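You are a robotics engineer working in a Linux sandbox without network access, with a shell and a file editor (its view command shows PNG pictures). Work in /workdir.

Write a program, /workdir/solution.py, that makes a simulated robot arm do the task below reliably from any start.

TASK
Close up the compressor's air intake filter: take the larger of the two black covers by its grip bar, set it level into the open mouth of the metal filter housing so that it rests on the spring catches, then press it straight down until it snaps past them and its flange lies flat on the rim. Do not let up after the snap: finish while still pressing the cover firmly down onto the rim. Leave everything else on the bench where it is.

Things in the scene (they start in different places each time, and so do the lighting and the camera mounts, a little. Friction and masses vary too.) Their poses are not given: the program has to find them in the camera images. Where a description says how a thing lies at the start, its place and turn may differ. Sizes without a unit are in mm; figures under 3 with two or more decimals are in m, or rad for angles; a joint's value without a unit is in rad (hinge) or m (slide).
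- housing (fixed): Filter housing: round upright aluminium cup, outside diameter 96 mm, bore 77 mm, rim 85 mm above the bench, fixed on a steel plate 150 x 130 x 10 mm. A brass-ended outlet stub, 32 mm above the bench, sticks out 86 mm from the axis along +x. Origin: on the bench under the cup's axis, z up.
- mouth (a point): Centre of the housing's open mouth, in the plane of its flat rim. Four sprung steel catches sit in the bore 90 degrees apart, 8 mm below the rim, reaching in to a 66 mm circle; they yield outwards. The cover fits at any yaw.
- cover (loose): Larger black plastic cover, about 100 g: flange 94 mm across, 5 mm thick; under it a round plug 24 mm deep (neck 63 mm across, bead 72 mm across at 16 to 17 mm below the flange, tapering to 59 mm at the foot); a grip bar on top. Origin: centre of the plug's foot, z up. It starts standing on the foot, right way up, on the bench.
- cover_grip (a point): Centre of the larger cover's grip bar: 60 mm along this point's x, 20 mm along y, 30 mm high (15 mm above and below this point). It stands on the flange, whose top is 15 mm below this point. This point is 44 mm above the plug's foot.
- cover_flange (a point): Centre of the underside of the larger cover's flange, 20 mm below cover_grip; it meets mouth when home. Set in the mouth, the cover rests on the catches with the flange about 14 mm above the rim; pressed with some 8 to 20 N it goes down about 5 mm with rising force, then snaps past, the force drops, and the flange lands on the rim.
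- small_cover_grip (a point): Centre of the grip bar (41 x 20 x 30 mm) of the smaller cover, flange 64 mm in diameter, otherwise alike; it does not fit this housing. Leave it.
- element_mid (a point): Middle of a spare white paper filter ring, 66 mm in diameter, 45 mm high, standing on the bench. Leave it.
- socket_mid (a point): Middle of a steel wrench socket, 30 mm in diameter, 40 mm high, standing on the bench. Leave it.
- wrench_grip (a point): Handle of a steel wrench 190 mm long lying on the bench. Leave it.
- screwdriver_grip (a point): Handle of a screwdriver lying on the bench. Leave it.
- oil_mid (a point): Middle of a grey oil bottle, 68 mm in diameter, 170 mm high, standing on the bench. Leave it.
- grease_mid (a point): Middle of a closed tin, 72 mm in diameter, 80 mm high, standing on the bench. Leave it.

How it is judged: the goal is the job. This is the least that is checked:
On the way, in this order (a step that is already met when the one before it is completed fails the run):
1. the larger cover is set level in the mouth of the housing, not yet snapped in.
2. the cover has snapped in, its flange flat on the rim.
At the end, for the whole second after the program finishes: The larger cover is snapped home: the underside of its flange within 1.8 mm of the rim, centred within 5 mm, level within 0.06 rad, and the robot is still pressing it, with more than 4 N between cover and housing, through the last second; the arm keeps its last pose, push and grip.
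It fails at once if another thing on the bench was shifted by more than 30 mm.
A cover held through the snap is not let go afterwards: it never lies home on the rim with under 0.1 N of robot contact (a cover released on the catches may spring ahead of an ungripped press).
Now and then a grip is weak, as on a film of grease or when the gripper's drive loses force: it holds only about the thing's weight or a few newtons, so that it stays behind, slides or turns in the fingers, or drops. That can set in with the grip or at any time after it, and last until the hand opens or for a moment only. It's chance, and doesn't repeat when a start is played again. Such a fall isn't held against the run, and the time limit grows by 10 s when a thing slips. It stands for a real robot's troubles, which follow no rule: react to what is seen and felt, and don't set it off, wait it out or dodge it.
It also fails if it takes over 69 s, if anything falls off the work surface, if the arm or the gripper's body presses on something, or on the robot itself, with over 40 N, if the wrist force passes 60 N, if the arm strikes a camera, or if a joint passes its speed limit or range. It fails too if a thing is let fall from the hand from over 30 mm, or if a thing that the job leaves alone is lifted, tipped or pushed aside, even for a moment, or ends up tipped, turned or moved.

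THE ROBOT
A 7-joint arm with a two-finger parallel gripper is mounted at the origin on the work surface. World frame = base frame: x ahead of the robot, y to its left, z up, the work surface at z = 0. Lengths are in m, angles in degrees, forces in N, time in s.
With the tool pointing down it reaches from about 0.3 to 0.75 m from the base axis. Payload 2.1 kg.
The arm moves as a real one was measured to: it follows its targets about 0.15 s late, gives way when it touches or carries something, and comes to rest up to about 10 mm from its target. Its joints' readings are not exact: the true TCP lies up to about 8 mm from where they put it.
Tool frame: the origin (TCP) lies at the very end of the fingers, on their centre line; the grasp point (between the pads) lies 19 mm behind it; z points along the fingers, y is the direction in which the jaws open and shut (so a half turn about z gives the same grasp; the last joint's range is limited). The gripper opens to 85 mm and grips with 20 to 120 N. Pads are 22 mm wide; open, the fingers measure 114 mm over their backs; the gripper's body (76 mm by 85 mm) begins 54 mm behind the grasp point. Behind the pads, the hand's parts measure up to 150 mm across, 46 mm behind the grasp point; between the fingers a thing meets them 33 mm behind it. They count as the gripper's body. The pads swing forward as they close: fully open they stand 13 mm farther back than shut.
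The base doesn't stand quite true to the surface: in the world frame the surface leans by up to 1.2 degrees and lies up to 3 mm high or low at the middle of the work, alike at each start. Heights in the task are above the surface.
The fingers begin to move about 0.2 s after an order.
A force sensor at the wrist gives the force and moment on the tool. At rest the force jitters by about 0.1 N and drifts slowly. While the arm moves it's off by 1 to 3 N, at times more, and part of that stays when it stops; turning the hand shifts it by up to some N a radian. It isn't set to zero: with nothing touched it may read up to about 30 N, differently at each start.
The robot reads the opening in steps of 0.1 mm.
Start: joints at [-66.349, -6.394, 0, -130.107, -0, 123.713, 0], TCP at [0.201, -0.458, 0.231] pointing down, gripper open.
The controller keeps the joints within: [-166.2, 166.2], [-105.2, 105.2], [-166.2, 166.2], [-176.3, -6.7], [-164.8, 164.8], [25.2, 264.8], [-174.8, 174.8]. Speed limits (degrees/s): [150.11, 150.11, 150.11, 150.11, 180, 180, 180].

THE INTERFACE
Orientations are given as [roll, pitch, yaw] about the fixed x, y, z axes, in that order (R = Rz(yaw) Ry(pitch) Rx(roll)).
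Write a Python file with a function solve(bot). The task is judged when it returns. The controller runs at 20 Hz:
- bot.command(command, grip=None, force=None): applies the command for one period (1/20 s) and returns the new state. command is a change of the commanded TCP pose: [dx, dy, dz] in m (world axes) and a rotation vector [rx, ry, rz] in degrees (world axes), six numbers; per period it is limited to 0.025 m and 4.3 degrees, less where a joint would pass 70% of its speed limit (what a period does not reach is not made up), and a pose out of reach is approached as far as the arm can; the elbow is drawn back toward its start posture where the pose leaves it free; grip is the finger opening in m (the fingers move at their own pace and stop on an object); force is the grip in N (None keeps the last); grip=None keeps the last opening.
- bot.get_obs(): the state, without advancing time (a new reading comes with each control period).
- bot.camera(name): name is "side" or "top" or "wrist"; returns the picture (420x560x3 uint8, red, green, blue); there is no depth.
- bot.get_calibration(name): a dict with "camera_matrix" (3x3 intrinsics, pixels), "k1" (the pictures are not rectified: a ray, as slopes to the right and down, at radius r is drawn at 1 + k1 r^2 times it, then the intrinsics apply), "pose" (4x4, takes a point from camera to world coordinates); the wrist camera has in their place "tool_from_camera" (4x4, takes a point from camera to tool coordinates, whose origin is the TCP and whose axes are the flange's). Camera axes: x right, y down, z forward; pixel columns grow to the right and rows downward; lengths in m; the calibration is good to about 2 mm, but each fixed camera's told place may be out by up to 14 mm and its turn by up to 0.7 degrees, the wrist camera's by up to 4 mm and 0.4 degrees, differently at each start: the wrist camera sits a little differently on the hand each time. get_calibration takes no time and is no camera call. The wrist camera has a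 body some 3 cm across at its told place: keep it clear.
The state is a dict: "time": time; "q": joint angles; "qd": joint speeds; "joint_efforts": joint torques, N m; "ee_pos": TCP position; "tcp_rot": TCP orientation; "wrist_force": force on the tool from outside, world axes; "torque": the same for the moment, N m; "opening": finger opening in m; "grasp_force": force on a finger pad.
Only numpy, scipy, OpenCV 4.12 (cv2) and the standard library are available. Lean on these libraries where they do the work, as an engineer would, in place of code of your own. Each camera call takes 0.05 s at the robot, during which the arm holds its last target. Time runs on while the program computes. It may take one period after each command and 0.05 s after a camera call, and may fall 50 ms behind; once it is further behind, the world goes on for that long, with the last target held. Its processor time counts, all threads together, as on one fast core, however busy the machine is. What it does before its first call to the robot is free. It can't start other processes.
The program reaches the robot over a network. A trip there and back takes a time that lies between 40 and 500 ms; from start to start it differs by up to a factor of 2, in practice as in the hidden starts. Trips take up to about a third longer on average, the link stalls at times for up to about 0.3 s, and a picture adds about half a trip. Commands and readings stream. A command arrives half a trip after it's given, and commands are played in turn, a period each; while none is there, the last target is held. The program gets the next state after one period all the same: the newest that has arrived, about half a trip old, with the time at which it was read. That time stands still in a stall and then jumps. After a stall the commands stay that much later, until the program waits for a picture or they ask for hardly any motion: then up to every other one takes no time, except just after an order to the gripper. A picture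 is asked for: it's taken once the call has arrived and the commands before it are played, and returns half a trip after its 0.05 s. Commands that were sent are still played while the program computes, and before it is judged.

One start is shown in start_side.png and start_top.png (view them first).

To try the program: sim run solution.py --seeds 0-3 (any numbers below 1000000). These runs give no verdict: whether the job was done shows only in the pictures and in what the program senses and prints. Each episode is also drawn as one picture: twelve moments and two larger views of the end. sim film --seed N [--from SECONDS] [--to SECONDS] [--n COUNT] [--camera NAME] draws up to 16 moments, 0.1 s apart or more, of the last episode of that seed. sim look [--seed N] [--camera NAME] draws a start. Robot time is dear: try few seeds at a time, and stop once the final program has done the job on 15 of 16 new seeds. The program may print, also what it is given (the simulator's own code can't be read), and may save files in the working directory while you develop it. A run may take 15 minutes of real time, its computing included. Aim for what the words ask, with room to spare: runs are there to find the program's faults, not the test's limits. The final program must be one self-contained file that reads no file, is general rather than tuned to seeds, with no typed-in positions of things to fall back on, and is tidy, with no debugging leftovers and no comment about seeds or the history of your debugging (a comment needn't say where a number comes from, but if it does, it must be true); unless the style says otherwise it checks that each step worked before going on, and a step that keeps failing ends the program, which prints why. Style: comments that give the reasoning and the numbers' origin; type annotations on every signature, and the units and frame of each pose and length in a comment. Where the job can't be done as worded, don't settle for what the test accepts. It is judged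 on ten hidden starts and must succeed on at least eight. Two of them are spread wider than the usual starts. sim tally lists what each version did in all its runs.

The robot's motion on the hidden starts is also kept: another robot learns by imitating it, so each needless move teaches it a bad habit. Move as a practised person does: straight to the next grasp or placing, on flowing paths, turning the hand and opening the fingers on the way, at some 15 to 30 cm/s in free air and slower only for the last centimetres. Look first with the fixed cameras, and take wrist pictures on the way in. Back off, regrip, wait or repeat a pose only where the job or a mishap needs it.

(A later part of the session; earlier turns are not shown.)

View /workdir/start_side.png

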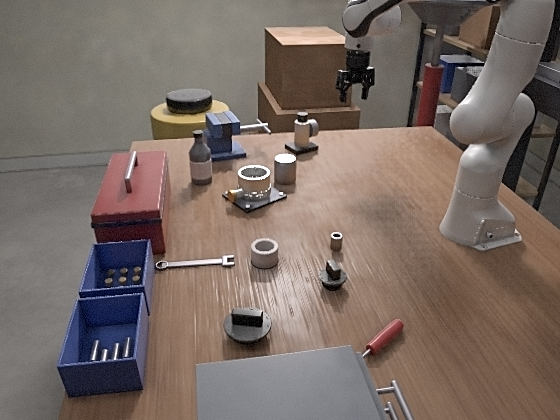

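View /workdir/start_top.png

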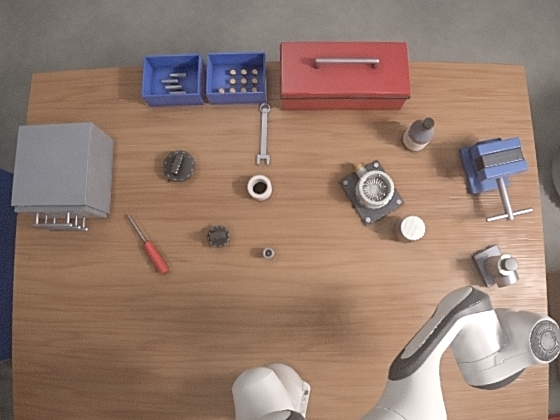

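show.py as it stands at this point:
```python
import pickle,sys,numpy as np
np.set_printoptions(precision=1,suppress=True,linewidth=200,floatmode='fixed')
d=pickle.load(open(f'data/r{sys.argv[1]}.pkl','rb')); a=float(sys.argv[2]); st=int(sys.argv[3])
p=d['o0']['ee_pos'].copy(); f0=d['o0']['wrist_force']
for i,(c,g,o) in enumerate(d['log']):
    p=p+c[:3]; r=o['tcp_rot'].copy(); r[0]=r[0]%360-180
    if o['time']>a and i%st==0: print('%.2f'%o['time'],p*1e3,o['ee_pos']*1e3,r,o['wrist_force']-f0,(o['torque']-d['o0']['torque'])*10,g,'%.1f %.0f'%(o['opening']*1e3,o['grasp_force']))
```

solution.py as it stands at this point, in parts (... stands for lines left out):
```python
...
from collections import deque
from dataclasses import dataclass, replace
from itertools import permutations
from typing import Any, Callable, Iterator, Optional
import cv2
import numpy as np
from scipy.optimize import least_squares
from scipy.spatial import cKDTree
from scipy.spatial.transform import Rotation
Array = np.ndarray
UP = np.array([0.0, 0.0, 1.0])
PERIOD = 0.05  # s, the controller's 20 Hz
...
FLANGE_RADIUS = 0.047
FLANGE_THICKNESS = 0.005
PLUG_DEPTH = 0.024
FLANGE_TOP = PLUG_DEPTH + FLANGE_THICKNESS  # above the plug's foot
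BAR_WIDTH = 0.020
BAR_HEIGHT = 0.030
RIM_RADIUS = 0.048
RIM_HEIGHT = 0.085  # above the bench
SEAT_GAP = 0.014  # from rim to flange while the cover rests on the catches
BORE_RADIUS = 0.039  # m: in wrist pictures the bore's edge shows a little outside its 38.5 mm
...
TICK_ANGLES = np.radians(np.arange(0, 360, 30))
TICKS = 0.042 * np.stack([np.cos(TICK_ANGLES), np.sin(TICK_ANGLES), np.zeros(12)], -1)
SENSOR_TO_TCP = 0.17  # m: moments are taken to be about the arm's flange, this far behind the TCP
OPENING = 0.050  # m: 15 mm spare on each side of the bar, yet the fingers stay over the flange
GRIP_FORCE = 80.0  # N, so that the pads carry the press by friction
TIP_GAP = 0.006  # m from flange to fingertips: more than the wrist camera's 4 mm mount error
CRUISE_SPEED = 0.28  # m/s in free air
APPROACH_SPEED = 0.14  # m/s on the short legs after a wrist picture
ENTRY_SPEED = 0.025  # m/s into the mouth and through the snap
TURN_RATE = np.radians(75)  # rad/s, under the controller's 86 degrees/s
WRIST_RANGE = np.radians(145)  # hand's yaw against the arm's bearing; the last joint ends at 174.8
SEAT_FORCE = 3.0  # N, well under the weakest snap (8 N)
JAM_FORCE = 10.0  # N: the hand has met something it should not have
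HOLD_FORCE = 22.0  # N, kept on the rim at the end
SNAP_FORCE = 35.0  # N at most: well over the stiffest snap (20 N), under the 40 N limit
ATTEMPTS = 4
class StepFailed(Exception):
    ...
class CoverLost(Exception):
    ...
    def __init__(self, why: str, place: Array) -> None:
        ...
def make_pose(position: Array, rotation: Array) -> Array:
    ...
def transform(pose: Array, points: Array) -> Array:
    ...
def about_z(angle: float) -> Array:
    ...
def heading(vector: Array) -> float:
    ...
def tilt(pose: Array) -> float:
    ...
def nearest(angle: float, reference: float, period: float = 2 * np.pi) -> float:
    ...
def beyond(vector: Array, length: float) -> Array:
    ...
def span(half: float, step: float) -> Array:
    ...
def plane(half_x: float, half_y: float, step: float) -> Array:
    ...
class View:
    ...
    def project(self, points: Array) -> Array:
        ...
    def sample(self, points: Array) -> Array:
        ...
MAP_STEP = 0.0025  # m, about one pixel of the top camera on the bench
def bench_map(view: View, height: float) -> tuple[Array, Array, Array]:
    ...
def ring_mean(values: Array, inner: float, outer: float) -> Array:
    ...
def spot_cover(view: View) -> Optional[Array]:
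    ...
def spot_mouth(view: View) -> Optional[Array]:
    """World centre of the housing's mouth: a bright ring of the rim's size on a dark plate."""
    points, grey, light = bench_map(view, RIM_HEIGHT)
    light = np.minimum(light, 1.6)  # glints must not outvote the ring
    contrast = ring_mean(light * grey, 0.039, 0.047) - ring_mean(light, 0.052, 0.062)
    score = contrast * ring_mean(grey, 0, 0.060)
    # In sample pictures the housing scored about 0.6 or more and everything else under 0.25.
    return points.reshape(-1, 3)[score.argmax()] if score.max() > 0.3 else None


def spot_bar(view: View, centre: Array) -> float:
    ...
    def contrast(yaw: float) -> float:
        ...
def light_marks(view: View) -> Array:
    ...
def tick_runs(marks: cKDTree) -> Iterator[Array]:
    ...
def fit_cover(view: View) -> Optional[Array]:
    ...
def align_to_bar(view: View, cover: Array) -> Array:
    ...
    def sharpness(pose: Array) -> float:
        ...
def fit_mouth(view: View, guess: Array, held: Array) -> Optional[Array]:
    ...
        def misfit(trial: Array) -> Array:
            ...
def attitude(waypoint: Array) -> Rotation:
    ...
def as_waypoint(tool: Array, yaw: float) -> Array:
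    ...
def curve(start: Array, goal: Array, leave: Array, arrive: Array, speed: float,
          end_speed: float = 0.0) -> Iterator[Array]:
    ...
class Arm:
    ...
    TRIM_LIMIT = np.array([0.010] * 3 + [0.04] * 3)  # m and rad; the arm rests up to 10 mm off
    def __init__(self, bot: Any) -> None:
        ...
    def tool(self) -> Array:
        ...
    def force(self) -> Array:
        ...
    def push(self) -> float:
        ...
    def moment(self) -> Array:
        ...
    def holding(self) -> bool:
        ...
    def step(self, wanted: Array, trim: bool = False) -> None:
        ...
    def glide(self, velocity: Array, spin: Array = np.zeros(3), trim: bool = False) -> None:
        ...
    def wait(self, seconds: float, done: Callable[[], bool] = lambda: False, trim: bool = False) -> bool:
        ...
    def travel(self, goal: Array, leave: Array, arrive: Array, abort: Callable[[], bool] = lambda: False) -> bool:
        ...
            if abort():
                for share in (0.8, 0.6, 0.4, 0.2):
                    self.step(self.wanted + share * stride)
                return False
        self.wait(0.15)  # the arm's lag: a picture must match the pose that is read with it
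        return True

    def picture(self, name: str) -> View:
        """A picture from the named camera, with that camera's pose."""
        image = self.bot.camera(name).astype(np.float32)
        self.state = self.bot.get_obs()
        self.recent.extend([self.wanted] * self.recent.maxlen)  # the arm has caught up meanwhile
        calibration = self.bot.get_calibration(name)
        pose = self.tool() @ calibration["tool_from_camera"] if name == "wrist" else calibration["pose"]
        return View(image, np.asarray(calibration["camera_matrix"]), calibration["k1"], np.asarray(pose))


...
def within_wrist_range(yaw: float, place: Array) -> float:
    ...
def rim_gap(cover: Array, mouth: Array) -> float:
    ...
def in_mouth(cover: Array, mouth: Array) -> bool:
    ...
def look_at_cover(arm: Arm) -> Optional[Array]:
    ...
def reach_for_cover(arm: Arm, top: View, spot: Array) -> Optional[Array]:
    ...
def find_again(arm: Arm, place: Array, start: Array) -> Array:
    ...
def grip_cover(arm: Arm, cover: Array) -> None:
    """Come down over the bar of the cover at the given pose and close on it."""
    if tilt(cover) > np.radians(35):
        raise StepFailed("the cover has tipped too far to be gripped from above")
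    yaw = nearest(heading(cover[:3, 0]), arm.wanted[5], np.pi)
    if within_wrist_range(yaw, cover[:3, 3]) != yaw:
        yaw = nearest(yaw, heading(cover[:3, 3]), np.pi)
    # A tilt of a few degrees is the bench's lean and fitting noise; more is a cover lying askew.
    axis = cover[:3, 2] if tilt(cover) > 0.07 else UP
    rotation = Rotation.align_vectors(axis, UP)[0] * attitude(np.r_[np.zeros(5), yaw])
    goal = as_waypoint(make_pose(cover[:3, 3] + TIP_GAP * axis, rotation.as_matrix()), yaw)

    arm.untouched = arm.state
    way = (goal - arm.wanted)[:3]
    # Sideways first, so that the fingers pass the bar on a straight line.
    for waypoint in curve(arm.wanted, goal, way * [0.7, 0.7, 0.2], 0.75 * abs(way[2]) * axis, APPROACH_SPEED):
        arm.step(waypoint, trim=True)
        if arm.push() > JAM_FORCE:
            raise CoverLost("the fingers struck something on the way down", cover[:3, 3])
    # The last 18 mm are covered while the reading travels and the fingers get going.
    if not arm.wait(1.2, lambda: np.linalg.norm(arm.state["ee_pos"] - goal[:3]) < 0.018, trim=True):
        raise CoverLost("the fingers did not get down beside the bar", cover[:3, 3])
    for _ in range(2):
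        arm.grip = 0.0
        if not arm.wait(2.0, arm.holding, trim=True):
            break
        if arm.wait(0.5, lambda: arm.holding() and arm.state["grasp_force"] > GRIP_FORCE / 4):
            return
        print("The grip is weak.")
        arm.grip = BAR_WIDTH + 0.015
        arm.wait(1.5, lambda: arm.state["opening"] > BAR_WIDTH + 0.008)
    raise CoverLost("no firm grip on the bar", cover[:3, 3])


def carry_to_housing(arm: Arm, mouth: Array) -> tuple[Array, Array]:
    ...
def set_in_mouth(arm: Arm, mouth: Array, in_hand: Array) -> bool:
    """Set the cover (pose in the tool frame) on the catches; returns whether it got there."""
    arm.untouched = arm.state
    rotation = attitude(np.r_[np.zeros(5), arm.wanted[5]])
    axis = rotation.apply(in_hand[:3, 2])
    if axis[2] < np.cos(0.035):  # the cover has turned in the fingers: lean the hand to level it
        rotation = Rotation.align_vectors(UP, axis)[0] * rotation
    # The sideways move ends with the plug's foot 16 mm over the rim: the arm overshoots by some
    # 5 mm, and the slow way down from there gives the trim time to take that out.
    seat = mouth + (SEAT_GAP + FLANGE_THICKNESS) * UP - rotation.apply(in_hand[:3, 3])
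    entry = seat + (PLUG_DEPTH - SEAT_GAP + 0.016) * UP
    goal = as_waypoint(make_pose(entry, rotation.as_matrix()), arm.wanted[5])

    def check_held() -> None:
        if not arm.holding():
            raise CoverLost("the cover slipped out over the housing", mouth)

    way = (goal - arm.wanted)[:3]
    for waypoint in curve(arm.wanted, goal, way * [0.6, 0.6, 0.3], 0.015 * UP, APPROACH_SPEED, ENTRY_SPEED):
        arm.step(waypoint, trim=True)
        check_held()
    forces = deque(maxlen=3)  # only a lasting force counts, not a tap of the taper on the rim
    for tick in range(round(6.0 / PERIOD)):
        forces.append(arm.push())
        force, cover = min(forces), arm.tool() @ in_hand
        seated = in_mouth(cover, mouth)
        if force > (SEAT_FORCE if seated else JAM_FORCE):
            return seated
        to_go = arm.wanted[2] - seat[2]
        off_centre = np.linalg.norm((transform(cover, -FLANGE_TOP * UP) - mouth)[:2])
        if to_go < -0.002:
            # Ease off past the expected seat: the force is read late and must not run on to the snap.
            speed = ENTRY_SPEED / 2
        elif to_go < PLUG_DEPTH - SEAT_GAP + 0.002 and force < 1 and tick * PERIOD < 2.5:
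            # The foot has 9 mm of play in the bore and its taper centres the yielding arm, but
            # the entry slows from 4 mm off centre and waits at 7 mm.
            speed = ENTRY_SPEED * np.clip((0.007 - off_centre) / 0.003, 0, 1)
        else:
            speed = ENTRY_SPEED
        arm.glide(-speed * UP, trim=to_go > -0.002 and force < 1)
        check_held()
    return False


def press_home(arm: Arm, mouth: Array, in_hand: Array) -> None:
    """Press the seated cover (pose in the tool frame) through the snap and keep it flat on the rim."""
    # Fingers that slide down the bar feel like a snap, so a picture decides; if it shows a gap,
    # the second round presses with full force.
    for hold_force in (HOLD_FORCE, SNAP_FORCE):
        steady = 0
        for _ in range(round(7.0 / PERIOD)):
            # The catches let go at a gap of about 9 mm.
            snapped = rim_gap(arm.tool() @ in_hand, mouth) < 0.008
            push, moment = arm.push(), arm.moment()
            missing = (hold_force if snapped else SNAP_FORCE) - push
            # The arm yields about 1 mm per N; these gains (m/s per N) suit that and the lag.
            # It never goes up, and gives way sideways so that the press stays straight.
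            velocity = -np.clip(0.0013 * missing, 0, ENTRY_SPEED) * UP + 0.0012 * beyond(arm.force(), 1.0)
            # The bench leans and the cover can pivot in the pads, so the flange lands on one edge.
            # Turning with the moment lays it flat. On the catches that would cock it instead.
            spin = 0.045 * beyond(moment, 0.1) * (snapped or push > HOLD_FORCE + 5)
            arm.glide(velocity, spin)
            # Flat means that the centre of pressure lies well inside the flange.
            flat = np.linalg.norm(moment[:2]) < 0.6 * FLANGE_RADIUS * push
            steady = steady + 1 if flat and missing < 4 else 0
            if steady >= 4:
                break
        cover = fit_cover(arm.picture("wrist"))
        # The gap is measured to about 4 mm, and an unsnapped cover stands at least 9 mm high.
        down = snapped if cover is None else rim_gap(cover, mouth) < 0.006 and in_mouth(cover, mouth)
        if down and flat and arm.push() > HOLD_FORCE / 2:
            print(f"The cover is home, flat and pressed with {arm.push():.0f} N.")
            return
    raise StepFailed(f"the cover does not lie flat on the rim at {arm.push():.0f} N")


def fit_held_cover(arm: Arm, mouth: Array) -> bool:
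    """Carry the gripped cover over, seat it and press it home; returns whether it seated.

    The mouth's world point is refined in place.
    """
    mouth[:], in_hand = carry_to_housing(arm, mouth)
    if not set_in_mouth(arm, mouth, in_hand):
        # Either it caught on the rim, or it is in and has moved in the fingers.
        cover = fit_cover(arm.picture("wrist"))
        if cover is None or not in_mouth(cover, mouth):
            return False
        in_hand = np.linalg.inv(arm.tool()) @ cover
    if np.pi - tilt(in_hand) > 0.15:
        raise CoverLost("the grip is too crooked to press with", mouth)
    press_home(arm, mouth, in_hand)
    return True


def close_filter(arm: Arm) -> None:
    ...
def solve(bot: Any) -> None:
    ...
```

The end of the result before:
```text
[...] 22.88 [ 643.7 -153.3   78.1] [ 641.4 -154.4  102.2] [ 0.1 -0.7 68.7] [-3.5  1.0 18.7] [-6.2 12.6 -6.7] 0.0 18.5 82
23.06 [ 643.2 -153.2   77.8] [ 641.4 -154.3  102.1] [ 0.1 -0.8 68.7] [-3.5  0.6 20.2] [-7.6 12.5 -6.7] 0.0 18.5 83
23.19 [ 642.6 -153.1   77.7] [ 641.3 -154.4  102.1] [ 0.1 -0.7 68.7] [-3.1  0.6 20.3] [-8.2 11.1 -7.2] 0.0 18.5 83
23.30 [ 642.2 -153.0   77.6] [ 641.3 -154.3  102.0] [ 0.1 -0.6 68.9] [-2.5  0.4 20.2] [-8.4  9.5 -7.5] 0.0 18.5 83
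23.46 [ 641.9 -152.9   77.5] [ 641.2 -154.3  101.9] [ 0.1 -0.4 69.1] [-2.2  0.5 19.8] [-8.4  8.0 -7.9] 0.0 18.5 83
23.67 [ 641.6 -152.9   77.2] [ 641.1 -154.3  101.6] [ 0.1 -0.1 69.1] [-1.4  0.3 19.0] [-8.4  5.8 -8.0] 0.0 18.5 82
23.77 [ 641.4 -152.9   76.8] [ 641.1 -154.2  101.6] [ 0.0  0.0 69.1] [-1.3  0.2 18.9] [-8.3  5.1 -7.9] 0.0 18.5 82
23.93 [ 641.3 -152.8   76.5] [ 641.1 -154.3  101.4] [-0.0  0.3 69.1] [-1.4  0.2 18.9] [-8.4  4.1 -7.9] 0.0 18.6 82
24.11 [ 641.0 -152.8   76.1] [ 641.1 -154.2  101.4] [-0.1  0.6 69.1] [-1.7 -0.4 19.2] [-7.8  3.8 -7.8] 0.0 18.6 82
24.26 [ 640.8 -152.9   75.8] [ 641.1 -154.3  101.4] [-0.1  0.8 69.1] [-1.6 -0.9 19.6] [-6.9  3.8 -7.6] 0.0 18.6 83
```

```bash
cd /workdir; python3 - <<'E'
s=open('solution.py').read()
def rep(a,b):
    global s
    assert s.count(a)==1,a
    s=s.replace(a,b)
rep('''    def picture(self''','''    def approach(self, goal: Array, leave: Array, arrive: Array, check: Callable[[], None],
                 end_speed: float = 0.0) -> None:
        """Come down to a waypoint along curve(), with trim; check() runs each period and may raise."""
        path = list(curve(self.wanted, goal, leave, arrive, APPROACH_SPEED, end_speed))
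        # Going down, the hand was measured to trail some 5 mm and 2 degrees towards the base.
        # Leading it by most of that leaves the trim little to do.
        outward = about_z(heading(goal))[:, 0]
        lead = np.r_[0.004 * outward, 0.02 * about_z(-goal[5]) @ np.cross(outward, UP)]
        for waypoint in path:
            self.trim += lead / len(path)
            self.step(waypoint, trim=True)
            check()

    def picture(self''')
rep('''    arm.untouched = arm.state
    way = (goal - arm.wanted)[:3]
    # Sideways first, so that the fingers pass the bar on a straight line.
    for waypoint in curve(arm.wanted, goal, way * [0.7, 0.7, 0.2], 0.75 * abs(way[2]) * axis, APPROACH_SPEED):
        arm.step(waypoint, trim=True)
        if arm.push() > JAM_FORCE:
            raise CoverLost("the fingers struck something on the way down", cover[:3, 3])
''','''    def check_free() -> None:
        if arm.push() > JAM_FORCE:
            raise CoverLost("the fingers struck something on the way down", cover[:3, 3])

    arm.untouched = arm.state
    way = (goal - arm.wanted)[:3]
    # Sideways first, so that the fingers pass the bar on a straight line.
    arm.approach(goal, way * [0.7, 0.7, 0.2], 0.75 * abs(way[2]) * axis, check_free)
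''')
rep('''    for waypoint in curve(arm.wanted, goal, way * [0.6, 0.6, 0.3], 0.015 * UP, APPROACH_SPEED, ENTRY_SPEED):
        arm.step(waypoint, trim=True)
        check_held()
''','''    arm.approach(goal, way * [0.6, 0.6, 0.3], 0.015 * UP, check_held, ENTRY_SPEED)
''')
rep("GRIP_FORCE / 4","GRIP_FORCE / 2")
rep('''            flat = np.linalg.norm(moment[:2]) < 0.6 * FLANGE_RADIUS * push
''','''            off_centre = np.linalg.norm(moment[:2]) / max(push, 1.0)
            flat = off_centre < 0.6 * FLANGE_RADIUS
''')
rep('''        down = snapped if cover is None else rim_gap(cover, mouth) < 0.006 and in_mouth(cover, mouth)
        if down and flat and arm.push() > HOLD_FORCE / 2:
            print(f"The cover is home, flat and pressed with {arm.push():.0f} N.")
            return
''','''        gap = rim_gap(arm.tool() @ in_hand, mouth)
        if gap < 0.006 and flat and arm.push() > HOLD_FORCE / 2:
            print(f"The cover is home: gap {1000 * gap:.1f} mm as measured, pressed with "
                  f"{arm.push():.0f} N acting {1000 * off_centre:.0f} mm from its centre.")
            return
''')
rep('''        cover = fit_cover(arm.picture("wrist"))
        # The gap is''','''        cover = fit_cover(arm.picture("wrist"))
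        if cover is not None:
            in_hand = np.linalg.inv(arm.tool()) @ cover
        # The gap is''')
rep("everything else under 0.25.","everything else about 0.25 or less.")
rep("scored about 0.6 or more and","scored over 0.6 and")
open('solution.py','w').write(s)
E
cat solution.py wrap.py > dev.py; sim run dev.py --seeds 14-16 | grep -v drawn; python3 ana.py 18 19 20; python3 show.py 18 4.6 3 | cut -c1-100; sed -n '/^# -* the job/,$p' solution.py; awk 'length>110' solution.py
```

```text
seed 14: ran (17.67 s, 0.28 s of it while the program computed)
  peaks (forces smoothed over 0.04 s; joint_speed as a share of its limit): {'wrist_N': 22.75, 'joint_speed': 0.43}
  printed:
    The cover is home: gap 0.1 mm as measured, pressed with 23 N acting 11 mm from its centre.
    rec 20
seed 15: ran (15.16 s, 0.29 s of it while the program computed)
  peaks (forces smoothed over 0.04 s; joint_speed as a share of its limit): {'wrist_N': 26.36, 'joint_speed': 0.23}
  printed:
    The cover is home: gap 1.4 mm as measured, pressed with 27 N acting 26 mm from its centre.
    rec 18
seed 16: ran (17.29 s, 0.25 s of it while the program computed)
  peaks (forces smoothed over 0.04 s; joint_speed as a share of its limit): {'wrist_N': 27.31, 'joint_speed': 0.27}
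  printed:
    The cover is home: gap 0.2 mm as measured, pressed with 25 N acting 15 mm from its centre.
    rec 19
3 run
--- r 18
 4.3 tilt 1.0 cover [651.7  84.1  32.1] vs top [11.7 -8.4  3.1] yaw err -4.2
 8.5 tilt 1.9 inhand [1.7 3.8 6. ] 0.5 mouth (array([ 633.2, -145.1,   90.2]), array([-3.5, -1.7,  5.2]))
 13.7 tilt 0.6 inhand [1.4 3.4 5.5] 1.2 END off [0.3 1.2 1.4] F [-3.9  1.1 27.2] cop [-18.4  15.3] minGrip 80
   on catches 1.05s, <5N 0.00s, tilt max 1.1, snap 14.1 N, rim-edge force 3.0, min after 3.0
--- r 19
 4.7 tilt 0.7 cover [496.9 324.1  29.6] vs top [21.9 16.6  0.6] yaw err 1.3
 9.5 tilt 0.9 inhand [-4.1  0.6  5.1] 0.2 mouth (array([466.9, -61.4,  90.9]), array([-4.9, -5.5,  5.9]))
 15.8 tilt 0.7 inhand [-4.2  0.6  4.9] 0.2 END off [1.1 1.2 0.2] F [-5.1 -0.9 25. ] cop [ 4.3 -6.3] minGrip 80
   on catches 1.20s, <5N 0.30s, tilt max 1.3, snap 16.7 N, rim-edge force 1.8, min after 0.6
--- r 20
 4.6 tilt 1.8 cover [602.  201.5  29.2] vs top [ 17.  -16.    0.2] yaw err -2.0
 9.5 tilt 1.7 inhand [-4.7 -0.9  5.1] 0.9 mouth (array([ 639.2, -139.6,   89.8]), array([-10.3,   3.9,   4.8]))
 16.1 tilt 1.3 inhand [-4.9 -0.9  4.9] 0.5 END off [-0.2  2.   0.1] F [-5.1 -0.5 23.1] cop [ -8.7 -10.1] minGrip 79
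   on catches 1.20s, <5N 0.20s, tilt max 2.0, snap 18.0 N, rim-edge force 1.1, min after 2.9
4.65 [650.2  86.3  89.5] [640.8  92.6 107.8] [-0.8 -0.6 71.4] [-1.2 -0.9  0.0] [1.3 1.7 1.7] 0.05 50
4.84 [653.2  84.7  69.0] [641.3  90.6 107.3] [-1.0 -0.3 71.4] [-0.9 -0.8 -0.1] [1.3 1.9 1.5] 0.05 50
5.01 [654.4  84.3  50.3] [642.3  86.3 103.3] [-0.9  0.2 71.1] [-0.8 -0.6  1.2] [1.6 1.9 1.6] 0.05 50
5.13 [655.2  84.4  40.1] [642.8  82.1  92.8] [-0.3  0.6 70.6] [-1.3 -1.2  1.1] [1.4 1.5 1.6] 0.05 50
5.28 [656.6  85.1  38.2] [643.1  79.7  72.5] [ 0.6  0.8 70.1] [-0.9 -1.7  0.6] [1.5 1.4 1.6] 0.05 50
5.46 [657.5  85.9  38.2] [644.8  80.6  48.9] [ 0.9  0.7 69.3] [-1.6 -1.0 -0.1] [1.5 1.4 1.7] 0.05 50
5.61 [658.4  86.5  38.2] [647.0  81.4  38.4] [ 0.8  0.5 68.7] [-0.9 -1.1 -1.3] [1.5 1.4 1.7] 0.0 50.
5.75 [659.2  86.9  38.3] [649.7  82.1  38.3] [ 0.6  0.3 68.3] [-1.1 -1.0  0.0] [1.4 1.1 1.7] 0.0 50.
5.91 [659.4  87.2  38.2] [651.6  83.3  39.4] [ 0.4  0.1 68.0] [-1.1 -1.1  0.1] [1.5 1.3 1.6] 0.0 50.
6.06 [659.4  87.3  37.9] [652.3  83.9  39.2] [ 0.3  0.1 67.8] [-1.6 -0.7  0.9] [1.7 3.1 1.6] 0.0 35.
6.21 [659.3  87.3  37.8] [653.7  84.6  40.1] [ 0.1 -0.1 67.6] [-0.2 -0.6  0.4] [ 1.6 -0.1  1.6] 0.0 
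6.35 [658.2  86.9  39.5] [653.7  84.5  39.5] [ 0.1 -0.0 67.3] [-2.6 -0.4  4.5] [2.7 5.2 1.6] 0.0 18.
6.51 [657.3  86.2  50.6] [654.1  84.9  39.4] [ 0.1 -0.0 67.1] [-1.9 -1.0  3.1] [0.6 3.8 1.6] 0.0 18.
6.57 [656.6  83.0  75.6] [654.3  85.0  39.3] [ 0.0 -0.0 67.1] [-2.1 -0.8  3.3] [0.7 3.8 1.4] 0.0 18.
6.57 [656.2  70.8 110.8] [654.3  85.0  39.3] [ 0.0 -0.0 67.1] [-2.1 -0.8  3.3] [0.7 3.8 1.4] 0.0 18.
6.95 [656.3  42.6 141.4] [655.8  84.9  40.2] [-0.1 -0.1 66.7] [-1.1 -0.7 -0.9] [1.3 1.5 1.6] 0.0 18.
7.11 [656.8   3.5 156.5] [656.8  84.8  41.4] [-0.2 -0.1 66.6] [-1.2 -0.8 -2.0] [1.4 2.1 1.5] 0.0 18.
7.24 [657.4 -37.5 160.6] [662.3  84.2  53.5] [-1.1 -0.6 66.4] [-0.6 -0.7 -2.6] [1.7 1.8 1.5] 0.0 18.
7.41 [657.8 -70.6 160.4] [667.1  75.4  91.5] [-1.8 -0.6 66.1] [-0.2  0.2 -2.2] [2.3 1.8 1.5] 0.0 18.
7.54 [658.0 -90.0 160.0] [666.5  55.0 128.3] [-2.1 -0.1 66.0] [-1.6  1.0  1.3] [3.1 1.8 1.5] 0.0 18.
7.70 [657.9 -96.3 159.9] [663.2  12.4 155.2] [-2.0  0.4 65.8] [-1.3 -0.2  0.4] [2.0 2.0 1.6] 0.0 18.
7.86 [657.7 -96.7 159.9] [660.2 -35.2 159.0] [-1.6  0.6 65.7] [ 0.4 -3.1 -0.6] [1.0 1.8 1.4] 0.0 18.
8.66 [657.9 -96.7 160.0] [656.2 -99.6 158.7] [-1.3  0.5 66.3] [-1.0 -0.6 -1.0] [1.8 1.8 1.6] 0.0 18.
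8.80 [657.0 -99.4 159.7] [656.2 -99.6 158.8] [-1.3  0.5 66.3] [-1.0 -1.0 -1.0] [1.3 2.0 1.6] 0.0 18.
8.96 [ 652.0 -109.3  158.0] [656.2 -99.6 158.8] [-1.3  0.5 66.4] [-1.0 -0.7 -1.0] [1.7 1.9 1.5] 0.0 
9.11 [ 643.8 -124.9  155.7] [656.3 -99.4 158.9] [-1.3  0.5 66.4] [-0.9 -0.8 -1.1] [1.6 1.9 1.5] 0.0 
9.18 [ 636.3 -139.2  151.5] [656.3 -99.4 158.9] [-1.3  0.5 66.5] [-0.9 -0.5 -0.9] [1.8 1.9 1.6] 0.0 
9.39 [ 633.6 -144.9  144.9] [ 653.5 -110.3  157.7] [-1.1  0.5 66.6] [-1.0  0.1 -0.8] [2.3 1.6 1.6] 0
9.56 [ 633.5 -145.4  141.5] [ 647.9 -125.2  154.7] [-0.7  0.5 66.6] [-1.6 -2.4 -1.3] [-0.1  2.3  1.5
9.72 [ 632.6 -145.7  137.7] [ 646.8 -126.6  153.8] [-0.5  0.4 66.7] [-0.6  0.4 -0.5] [2.7 1.0 1.6] 0
9.88 [ 631.7 -146.6  133.7] [ 639.6 -138.5  149.0] [ 0.1  0.6 66.8] [-0.5 -0.6 -0.7] [1.4 1.4 1.5] 0
10.03 [ 630.9 -146.8  129.6] [ 631.2 -149.5  143.2] [ 0.9  0.5 66.8] [-0.8 -1.7 -1.1] [0.1 1.9 1.5] 
10.15 [ 630.7 -146.0  125.7] [ 629.1 -149.2  140.7] [ 1.1  0.3 66.9] [-1.2 -1.1 -0.8] [1.4 1.3 1.6] 
10.32 [ 630.7 -145.4  121.5] [ 627.9 -147.8  138.2] [ 1.2  0.3 67.1] [-1.1 -1.0 -0.8] [1.1 1.2 1.6] 
10.46 [ 631.0 -145.0  117.1] [ 626.6 -147.4  135.4] [ 1.3  0.2 67.2] [-1.0 -0.9 -0.7] [1.3 1.3 1.6] 
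10.61 [ 631.5 -144.6  112.8] [ 625.6 -147.3  131.3] [ 1.2  0.2 67.3] [-1.1 -0.7 -0.7] [1.3 1.2 1.6] 
10.75 [ 631.9 -144.3  109.5] [ 625.2 -147.3  127.2] [ 1.1  0.1 67.3] [-1.0 -0.8 -1.0] [1.3 1.4 1.6] 
10.93 [ 631.9 -144.3  107.6] [ 626.1 -146.7  123.4] [ 0.8 -0.1 67.3] [-0.1 -0.2  0.5] [ 3.3 -0.6  1.
10.94 [ 631.9 -144.3  105.7] [ 626.2 -146.6  123.2] [ 0.7 -0.1 67.3] [-0.3 -0.1  0.8] [ 3.4 -0.8  1.
11.22 [ 631.9 -144.3  103.9] [ 628.2 -144.3  117.0] [ 0.1 -0.4 67.3] [0.3 1.2 4.1] [ 6.7 -1.9  1.2] 
11.37 [ 631.9 -144.3  101.4] [ 629.5 -143.9  116.0] [-0.1 -0.5 67.4] [-0.7  0.6  5.2] [6.7 0.6 1.6] 
11.50 [ 632.0 -144.1   97.6] [ 629.5 -143.9  115.9] [-0.1 -0.5 67.4] [-0.9  0.8  6.6] [7.1 1.7 1.5] 
11.63 [ 632.0 -143.9   93.9] [ 629.5 -143.9  115.8] [-0.1 -0.5 67.4] [-1.4  1.0  8.4] [7.2 2.7 1.5] 
11.82 [ 631.9 -143.7   90.1] [ 629.5 -143.9  115.7] [-0.1 -0.5 67.4] [-1.7  1.0 10.3] [7.3 4.1 1.4] 
11.97 [ 631.9 -143.5   86.4] [ 629.5 -143.9  115.3] [-0.2 -0.5 67.4] [-2.0  0.9 12.2] [7.4 4.2 1.5] 
12.09 [ 631.8 -143.3   82.6] [ 629.6 -143.9  114.6] [-0.3 -0.5 67.4] [-2.0  0.8 13.0] [7.3 3.9 1.6] 
12.26 [ 631.7 -143.2   78.9] [ 628.8 -143.9  109.7] [-0.3 -0.5 67.3] [ 0.8 -0.4  2.0] [ 2.8 -3.6  1.
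12.39 [ 631.2 -142.9   76.7] [ 629.6 -144.1  102.7] [-0.5 -0.6 67.3] [-2.2  0.8 11.6] [0.4 4.0 1.2] 
12.57 [ 631.0 -142.7   75.0] [ 629.6 -144.0  102.5] [-0.5 -0.6 67.3] [-2.8  1.0 14.0] [1.1 4.9 1.3] 
12.68 [ 630.8 -142.4   73.8] [ 629.6 -144.0  102.4] [-0.5 -0.6 67.3] [-3.1  1.0 16.2] [0.3 5.8 1.3] 
12.88 [ 630.6 -142.2   73.2] [ 629.8 -144.0  102.2] [-0.6 -0.6 67.3] [-3.7  1.0 20.7] [0.5 9.3 1.5] 
13.01 [ 630.2 -141.9   73.2] [ 629.8 -144.0  102.2] [-0.6 -0.6 67.3] [-4.0  0.9 22.2] [0.2 9.9 1.6] 
# ------------------------------------------------------------------------------------- the job

def within_wrist_range(yaw: float, place: Array) -> float:
    """The yaw closest to the given one that the last joint allows at a world point."""
    return float(np.clip(yaw, heading(place) - WRIST_RANGE, heading(place) + WRIST_RANGE))


def rim_gap(cover: Array, mouth: Array) -> float:
    """Height of the flange's underside over the rim, for a cover pose and the mouth's world point."""
    return float(cover[2, 3] - FLANGE_THICKNESS - mouth[2])


def in_mouth(cover: Array, mouth: Array) -> bool:
    """Whether a cover pose is centred and level in the mouth, on the catches or lower."""
    centred = np.linalg.norm((cover[:3, 3] - mouth)[:2]) < 0.007
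    # Standing on the rim it would be 10 mm over its seat; the height is measured to about 4 mm.
    return bool(centred and tilt(cover) < 0.1 and rim_gap(cover, mouth) < SEAT_GAP + 0.006)


def look_at_cover(arm: Arm) -> Optional[Array]:
    """Pose of the cover in a fresh wrist picture."""
    view = arm.picture("wrist")
    cover = fit_cover(view)
    return None if cover is None else align_to_bar(view, cover)


def reach_for_cover(arm: Arm, top: View, spot: Array) -> Optional[Array]:
    """Fly over the cover that the top view shows at a world point; returns its pose seen from there."""
    # Of the two ways round, take the one that needs less turning on the carry to the right.
    yaw = nearest(spot_bar(top, spot), heading(spot) + np.radians(25), np.pi)
    hover = np.r_[spot + (BAR_HEIGHT + 0.05) * UP, 0, 0, yaw]
    # Stay high and come down late, clear of the housing; bow away from the robot's base.
    third = (hover - arm.wanted)[:3] * [1, 1, 0] / 3
    arm.travel(hover, third + [0.05, 0, 0], 0.07 * UP - third)
    return look_at_cover(arm)


def find_again(arm: Arm, place: Array, start: Array) -> Array:
    """Pose of a cover lost at a world point. From the start waypoint the arm hides nothing."""
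    arm.grip = OPENING
    if arm.holding():
        arm.wait(1.5, lambda: arm.state["opening"] > BAR_WIDTH + 0.008)
    # High enough to clear a cover that stands on the rim.
    over = np.r_[place[:2], RIM_HEIGHT + 0.11, 0, 0, within_wrist_range(arm.wanted[5], place)]
    rise = max(over[2] - arm.wanted[2], 0.0) * UP
    arm.travel(over, rise, np.zeros(3))
    cover = look_at_cover(arm)
    if cover is not None and np.linalg.norm(cover[:2, 3] - over[:2]) > 0.06:
        # So far off centre it may be half hidden by the fingers: look again on the way to it.
        hover = np.r_[cover[:2, 3], max(cover[2, 3] + 0.08, RIM_HEIGHT + 0.04), over[3:]]
        arm.travel(hover, (hover - over)[:3] * [0.5, 0.5, 0], np.zeros(3))
        cover = look_at_cover(arm)
    if cover is None:
        arm.travel(start, 0.05 * UP, np.zeros(3))
        top = arm.picture("top")
        spot = spot_cover(top)
        cover = None if spot is None else reach_for_cover(arm, top, spot)
    if cover is None:
        raise StepFailed("the cover is nowhere to be seen the right way up")
    return cover


def grip_cover(arm: Arm, cover: Array) -> None:
    """Come down over the bar of the cover at the given pose and close on it."""
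    if tilt(cover) > np.radians(35):
        raise StepFailed("the cover has tipped too far to be gripped from above")
    yaw = nearest(heading(cover[:3, 0]), arm.wanted[5], np.pi)
    if within_wrist_range(yaw, cover[:3, 3]) != yaw:
        yaw = nearest(yaw, heading(cover[:3, 3]), np.pi)
    # A tilt of a few degrees is the bench's lean and fitting noise; more is a cover lying askew.
    axis = cover[:3, 2] if tilt(cover) > 0.07 else UP
    rotation = Rotation.align_vectors(axis, UP)[0] * attitude(np.r_[np.zeros(5), yaw])
    goal = as_waypoint(make_pose(cover[:3, 3] + TIP_GAP * axis, rotation.as_matrix()), yaw)

    def check_free() -> None:
        if arm.push() > JAM_FORCE:
            raise CoverLost("the fingers struck something on the way down", cover[:3, 3])

    arm.untouched = arm.state
    way = (goal - arm.wanted)[:3]
    # Sideways first, so that the fingers pass the bar on a straight line.
    arm.approach(goal, way * [0.7, 0.7, 0.2], 0.75 * abs(way[2]) * axis, check_free)
    # The last 18 mm are covered while the reading travels and the fingers get going.
    if not arm.wait(1.2, lambda: np.linalg.norm(arm.state["ee_pos"] - goal[:3]) < 0.018, trim=True):
        raise CoverLost("the fingers did not get down beside the bar", cover[:3, 3])
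    for _ in range(2):
        arm.grip = 0.0
        if not arm.wait(2.0, arm.holding, trim=True):
            break
        if arm.wait(0.5, lambda: arm.holding() and arm.state["grasp_force"] > GRIP_FORCE / 2):
            return
        print("The grip is weak.")
        arm.grip = BAR_WIDTH + 0.015
        arm.wait(1.5, lambda: arm.state["opening"] > BAR_WIDTH + 0.008)
    raise CoverLost("no firm grip on the bar", cover[:3, 3])


def carry_to_housing(arm: Arm, mouth: Array) -> tuple[Array, Array]:
    """Carry the cover to just short of the mouth (a rough world point) and look at both.

    Returns the mouth's measured world point and the cover's pose in the tool frame.
    """
    back = arm.wanted[:3] - mouth
    yaw = arm.wanted[5]
    if np.linalg.norm(back[:2]) > 0.12:
        # The camera is on the tool's -x side: turn just enough that it leads the way.
        trailing = nearest(heading(back), yaw)
        yaw = np.clip(yaw, trailing - np.radians(40), trailing + np.radians(40))
    yaw = within_wrist_range(yaw, mouth)
    # From 50 mm short the camera sees the rim past the flange, with none of the cup's outer wall
    # beside it. The plug's foot is then 40 mm over the rim. The second offset is a retry.
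    for short in (0.050, 0.075):
        look = np.r_[mouth + about_z(yaw) @ [short, 0, 0.075], 0, 0, yaw]
        way = (look - arm.wanted)[:3]
        # Straight up first, past the cover's neighbours on the bench.
        if not arm.travel(look, 1.15 * max(way[2], 0.0) * UP, way * [-0.4, -0.4, 0], lambda: not arm.holding()):
            # It fell before the fingers could close, so it lies up to 70 mm back along the way.
            behind = (mouth + back - arm.state["ee_pos"]) * [1, 1, 0]
            place = arm.state["ee_pos"] + behind - beyond(behind, 0.07)
            raise CoverLost("the cover slipped out on the way", place)
        view = arm.picture("wrist")
        if not arm.holding():
            raise CoverLost("the cover slipped out by the housing", arm.state["ee_pos"])
        held = fit_cover(view)
        measured = None if held is None else fit_mouth(view, mouth, held)
        if measured is not None:
            return measured, np.linalg.inv(arm.tool()) @ held
    raise StepFailed("the wrist camera cannot make out the held cover and the housing's rim")


def set_in_mouth(arm: Arm, mouth: Array, in_hand: Array) -> bool:
    """Set the cover (pose in the tool frame) on the catches; returns whether it got there."""
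    arm.untouched = arm.state
    rotation = attitude(np.r_[np.zeros(5), arm.wanted[5]])
    axis = rotation.apply(in_hand[:3, 2])
    if axis[2] < np.cos(0.035):  # the cover has turned in the fingers: lean the hand to level it
        rotation = Rotation.align_vectors(UP, axis)[0] * rotation
    # The sideways move ends with the plug's foot 16 mm over the rim: the arm overshoots by some
    # 5 mm, and the slow way down from there gives the trim time to take that out.
    seat = mouth + (SEAT_GAP + FLANGE_THICKNESS) * UP - rotation.apply(in_hand[:3, 3])
    entry = seat + (PLUG_DEPTH - SEAT_GAP + 0.016) * UP
    goal = as_waypoint(make_pose(entry, rotation.as_matrix()), arm.wanted[5])

    def check_held() -> None:
        if not arm.holding():
            raise CoverLost("the cover slipped out over the housing", mouth)

    way = (goal - arm.wanted)[:3]
    arm.approach(goal, way * [0.6, 0.6, 0.3], 0.015 * UP, check_held, ENTRY_SPEED)
    forces = deque(maxlen=3)  # only a lasting force counts, not a tap of the taper on the rim
    for tick in range(round(6.0 / PERIOD)):
        forces.append(arm.push())
        force, cover = min(forces), arm.tool() @ in_hand
        seated = in_mouth(cover, mouth)
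        if force > (SEAT_FORCE if seated else JAM_FORCE):
            return seated
        to_go = arm.wanted[2] - seat[2]
        off_centre = np.linalg.norm((transform(cover, -FLANGE_TOP * UP) - mouth)[:2])
        if to_go < -0.002:
            # Ease off past the expected seat: the force is read late and must not run on to the snap.
            speed = ENTRY_SPEED / 2
        elif to_go < PLUG_DEPTH - SEAT_GAP + 0.002 and force < 1 and tick * PERIOD < 2.5:
            # The foot has 9 mm of play in the bore and its taper centres the yielding arm, but
            # the entry slows from 4 mm off centre and waits at 7 mm.
            speed = ENTRY_SPEED * np.clip((0.007 - off_centre) / 0.003, 0, 1)
        else:
            speed = ENTRY_SPEED
        arm.glide(-speed * UP, trim=to_go > -0.002 and force < 1)
        check_held()
    return False


def press_home(arm: Arm, mouth: Array, in_hand: Array) -> None:
    """Press the seated cover (pose in the tool frame) through the snap and keep it flat on the rim."""
    # Fingers that slide down the bar feel like a snap, so a picture decides; if it shows a gap,
    # the second round presses with full force.
    for hold_force in (HOLD_FORCE, SNAP_FORCE):
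        steady = 0
        for _ in range(round(7.0 / PERIOD)):
            # The catches let go at a gap of about 9 mm.
            snapped = rim_gap(arm.tool() @ in_hand, mouth) < 0.008
            push, moment = arm.push(), arm.moment()
            missing = (hold_force if snapped else SNAP_FORCE) - push
            # The arm yields about 1 mm per N; these gains (m/s per N) suit that and the lag.
            # It never goes up, and gives way sideways so that the press stays straight.
            velocity = -np.clip(0.0013 * missing, 0, ENTRY_SPEED) * UP + 0.0012 * beyond(arm.force(), 1.0)
            # The bench leans and the cover can pivot in the pads, so the flange lands on one edge.
            # Turning with the moment lays it flat. On the catches that would cock it instead.
            spin = 0.045 * beyond(moment, 0.1) * (snapped or push > HOLD_FORCE + 5)
            arm.glide(velocity, spin)
            # Flat means that the centre of pressure lies well inside the flange.
            off_centre = np.linalg.norm(moment[:2]) / max(push, 1.0)
            flat = off_centre < 0.6 * FLANGE_RADIUS
            steady = steady + 1 if flat and missing < 4 else 0
            if steady >= 4:
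                break
        cover = fit_cover(arm.picture("wrist"))
        if cover is not None:
            in_hand = np.linalg.inv(arm.tool()) @ cover
        # The gap is measured to about 4 mm, and an unsnapped cover stands at least 9 mm high.
        gap = rim_gap(arm.tool() @ in_hand, mouth)
        if gap < 0.006 and flat and arm.push() > HOLD_FORCE / 2:
            print(f"The cover is home: gap {1000 * gap:.1f} mm as measured, pressed with "
                  f"{arm.push():.0f} N acting {1000 * off_centre:.0f} mm from its centre.")
            return
    raise StepFailed(f"the cover does not lie flat on the rim at {arm.push():.0f} N")


def fit_held_cover(arm: Arm, mouth: Array) -> bool:
    """Carry the gripped cover over, seat it and press it home; returns whether it seated.

    The mouth's world point is refined in place.
    """
    mouth[:], in_hand = carry_to_housing(arm, mouth)
    if not set_in_mouth(arm, mouth, in_hand):
        # Either it caught on the rim, or it is in and has moved in the fingers.
        cover = fit_cover(arm.picture("wrist"))
        if cover is None or not in_mouth(cover, mouth):
            return False
        in_hand = np.linalg.inv(arm.tool()) @ cover
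    if np.pi - tilt(in_hand) > 0.15:
        raise CoverLost("the grip is too crooked to press with", mouth)
    press_home(arm, mouth, in_hand)
    return True


def close_filter(arm: Arm) -> None:
    """The whole job, with a fresh try after a slip or a missed seat."""
    start = arm.wanted
    top = arm.picture("top")
    spot, mouth = spot_cover(top), spot_mouth(top)
    if spot is None or mouth is None:
        raise StepFailed("the top camera does not show both the large cover and the housing")
    cover = reach_for_cover(arm, top, spot)
    if cover is None:
        cover = find_again(arm, spot, start)
    # The top camera's error at the cover is much the same at the housing.
    mouth[:2] += np.clip((cover[:3, 3] - spot)[:2], -0.03, 0.03)

    for tries_left in reversed(range(ATTEMPTS)):
        try:
            if arm.grip > 0:
                grip_cover(arm, cover)
                if in_mouth(cover, mouth):
                    press_home(arm, mouth, np.linalg.inv(arm.tool()) @ cover)
                    return
            if fit_held_cover(arm, mouth):
                return
            print("The cover did not seat.")
        except CoverLost as lost:
            print(f"Mishap: {lost}.")
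            if tries_left:
                cover = find_again(arm, lost.place, start)
    raise StepFailed(f"no success in {ATTEMPTS} tries")


def solve(bot: Any) -> None:
    """Entry point."""
    try:
        close_filter(Arm(bot))
    except StepFailed as failure:
        print(f"Stopped: {failure}.")
    def travel(self, goal: Array, leave: Array, arrive: Array, abort: Callable[[], bool] = lambda: False) -> bool:
        if not arm.travel(look, 1.15 * max(way[2], 0.0) * UP, way * [-0.4, -0.4, 0], lambda: not arm.holding()):
```

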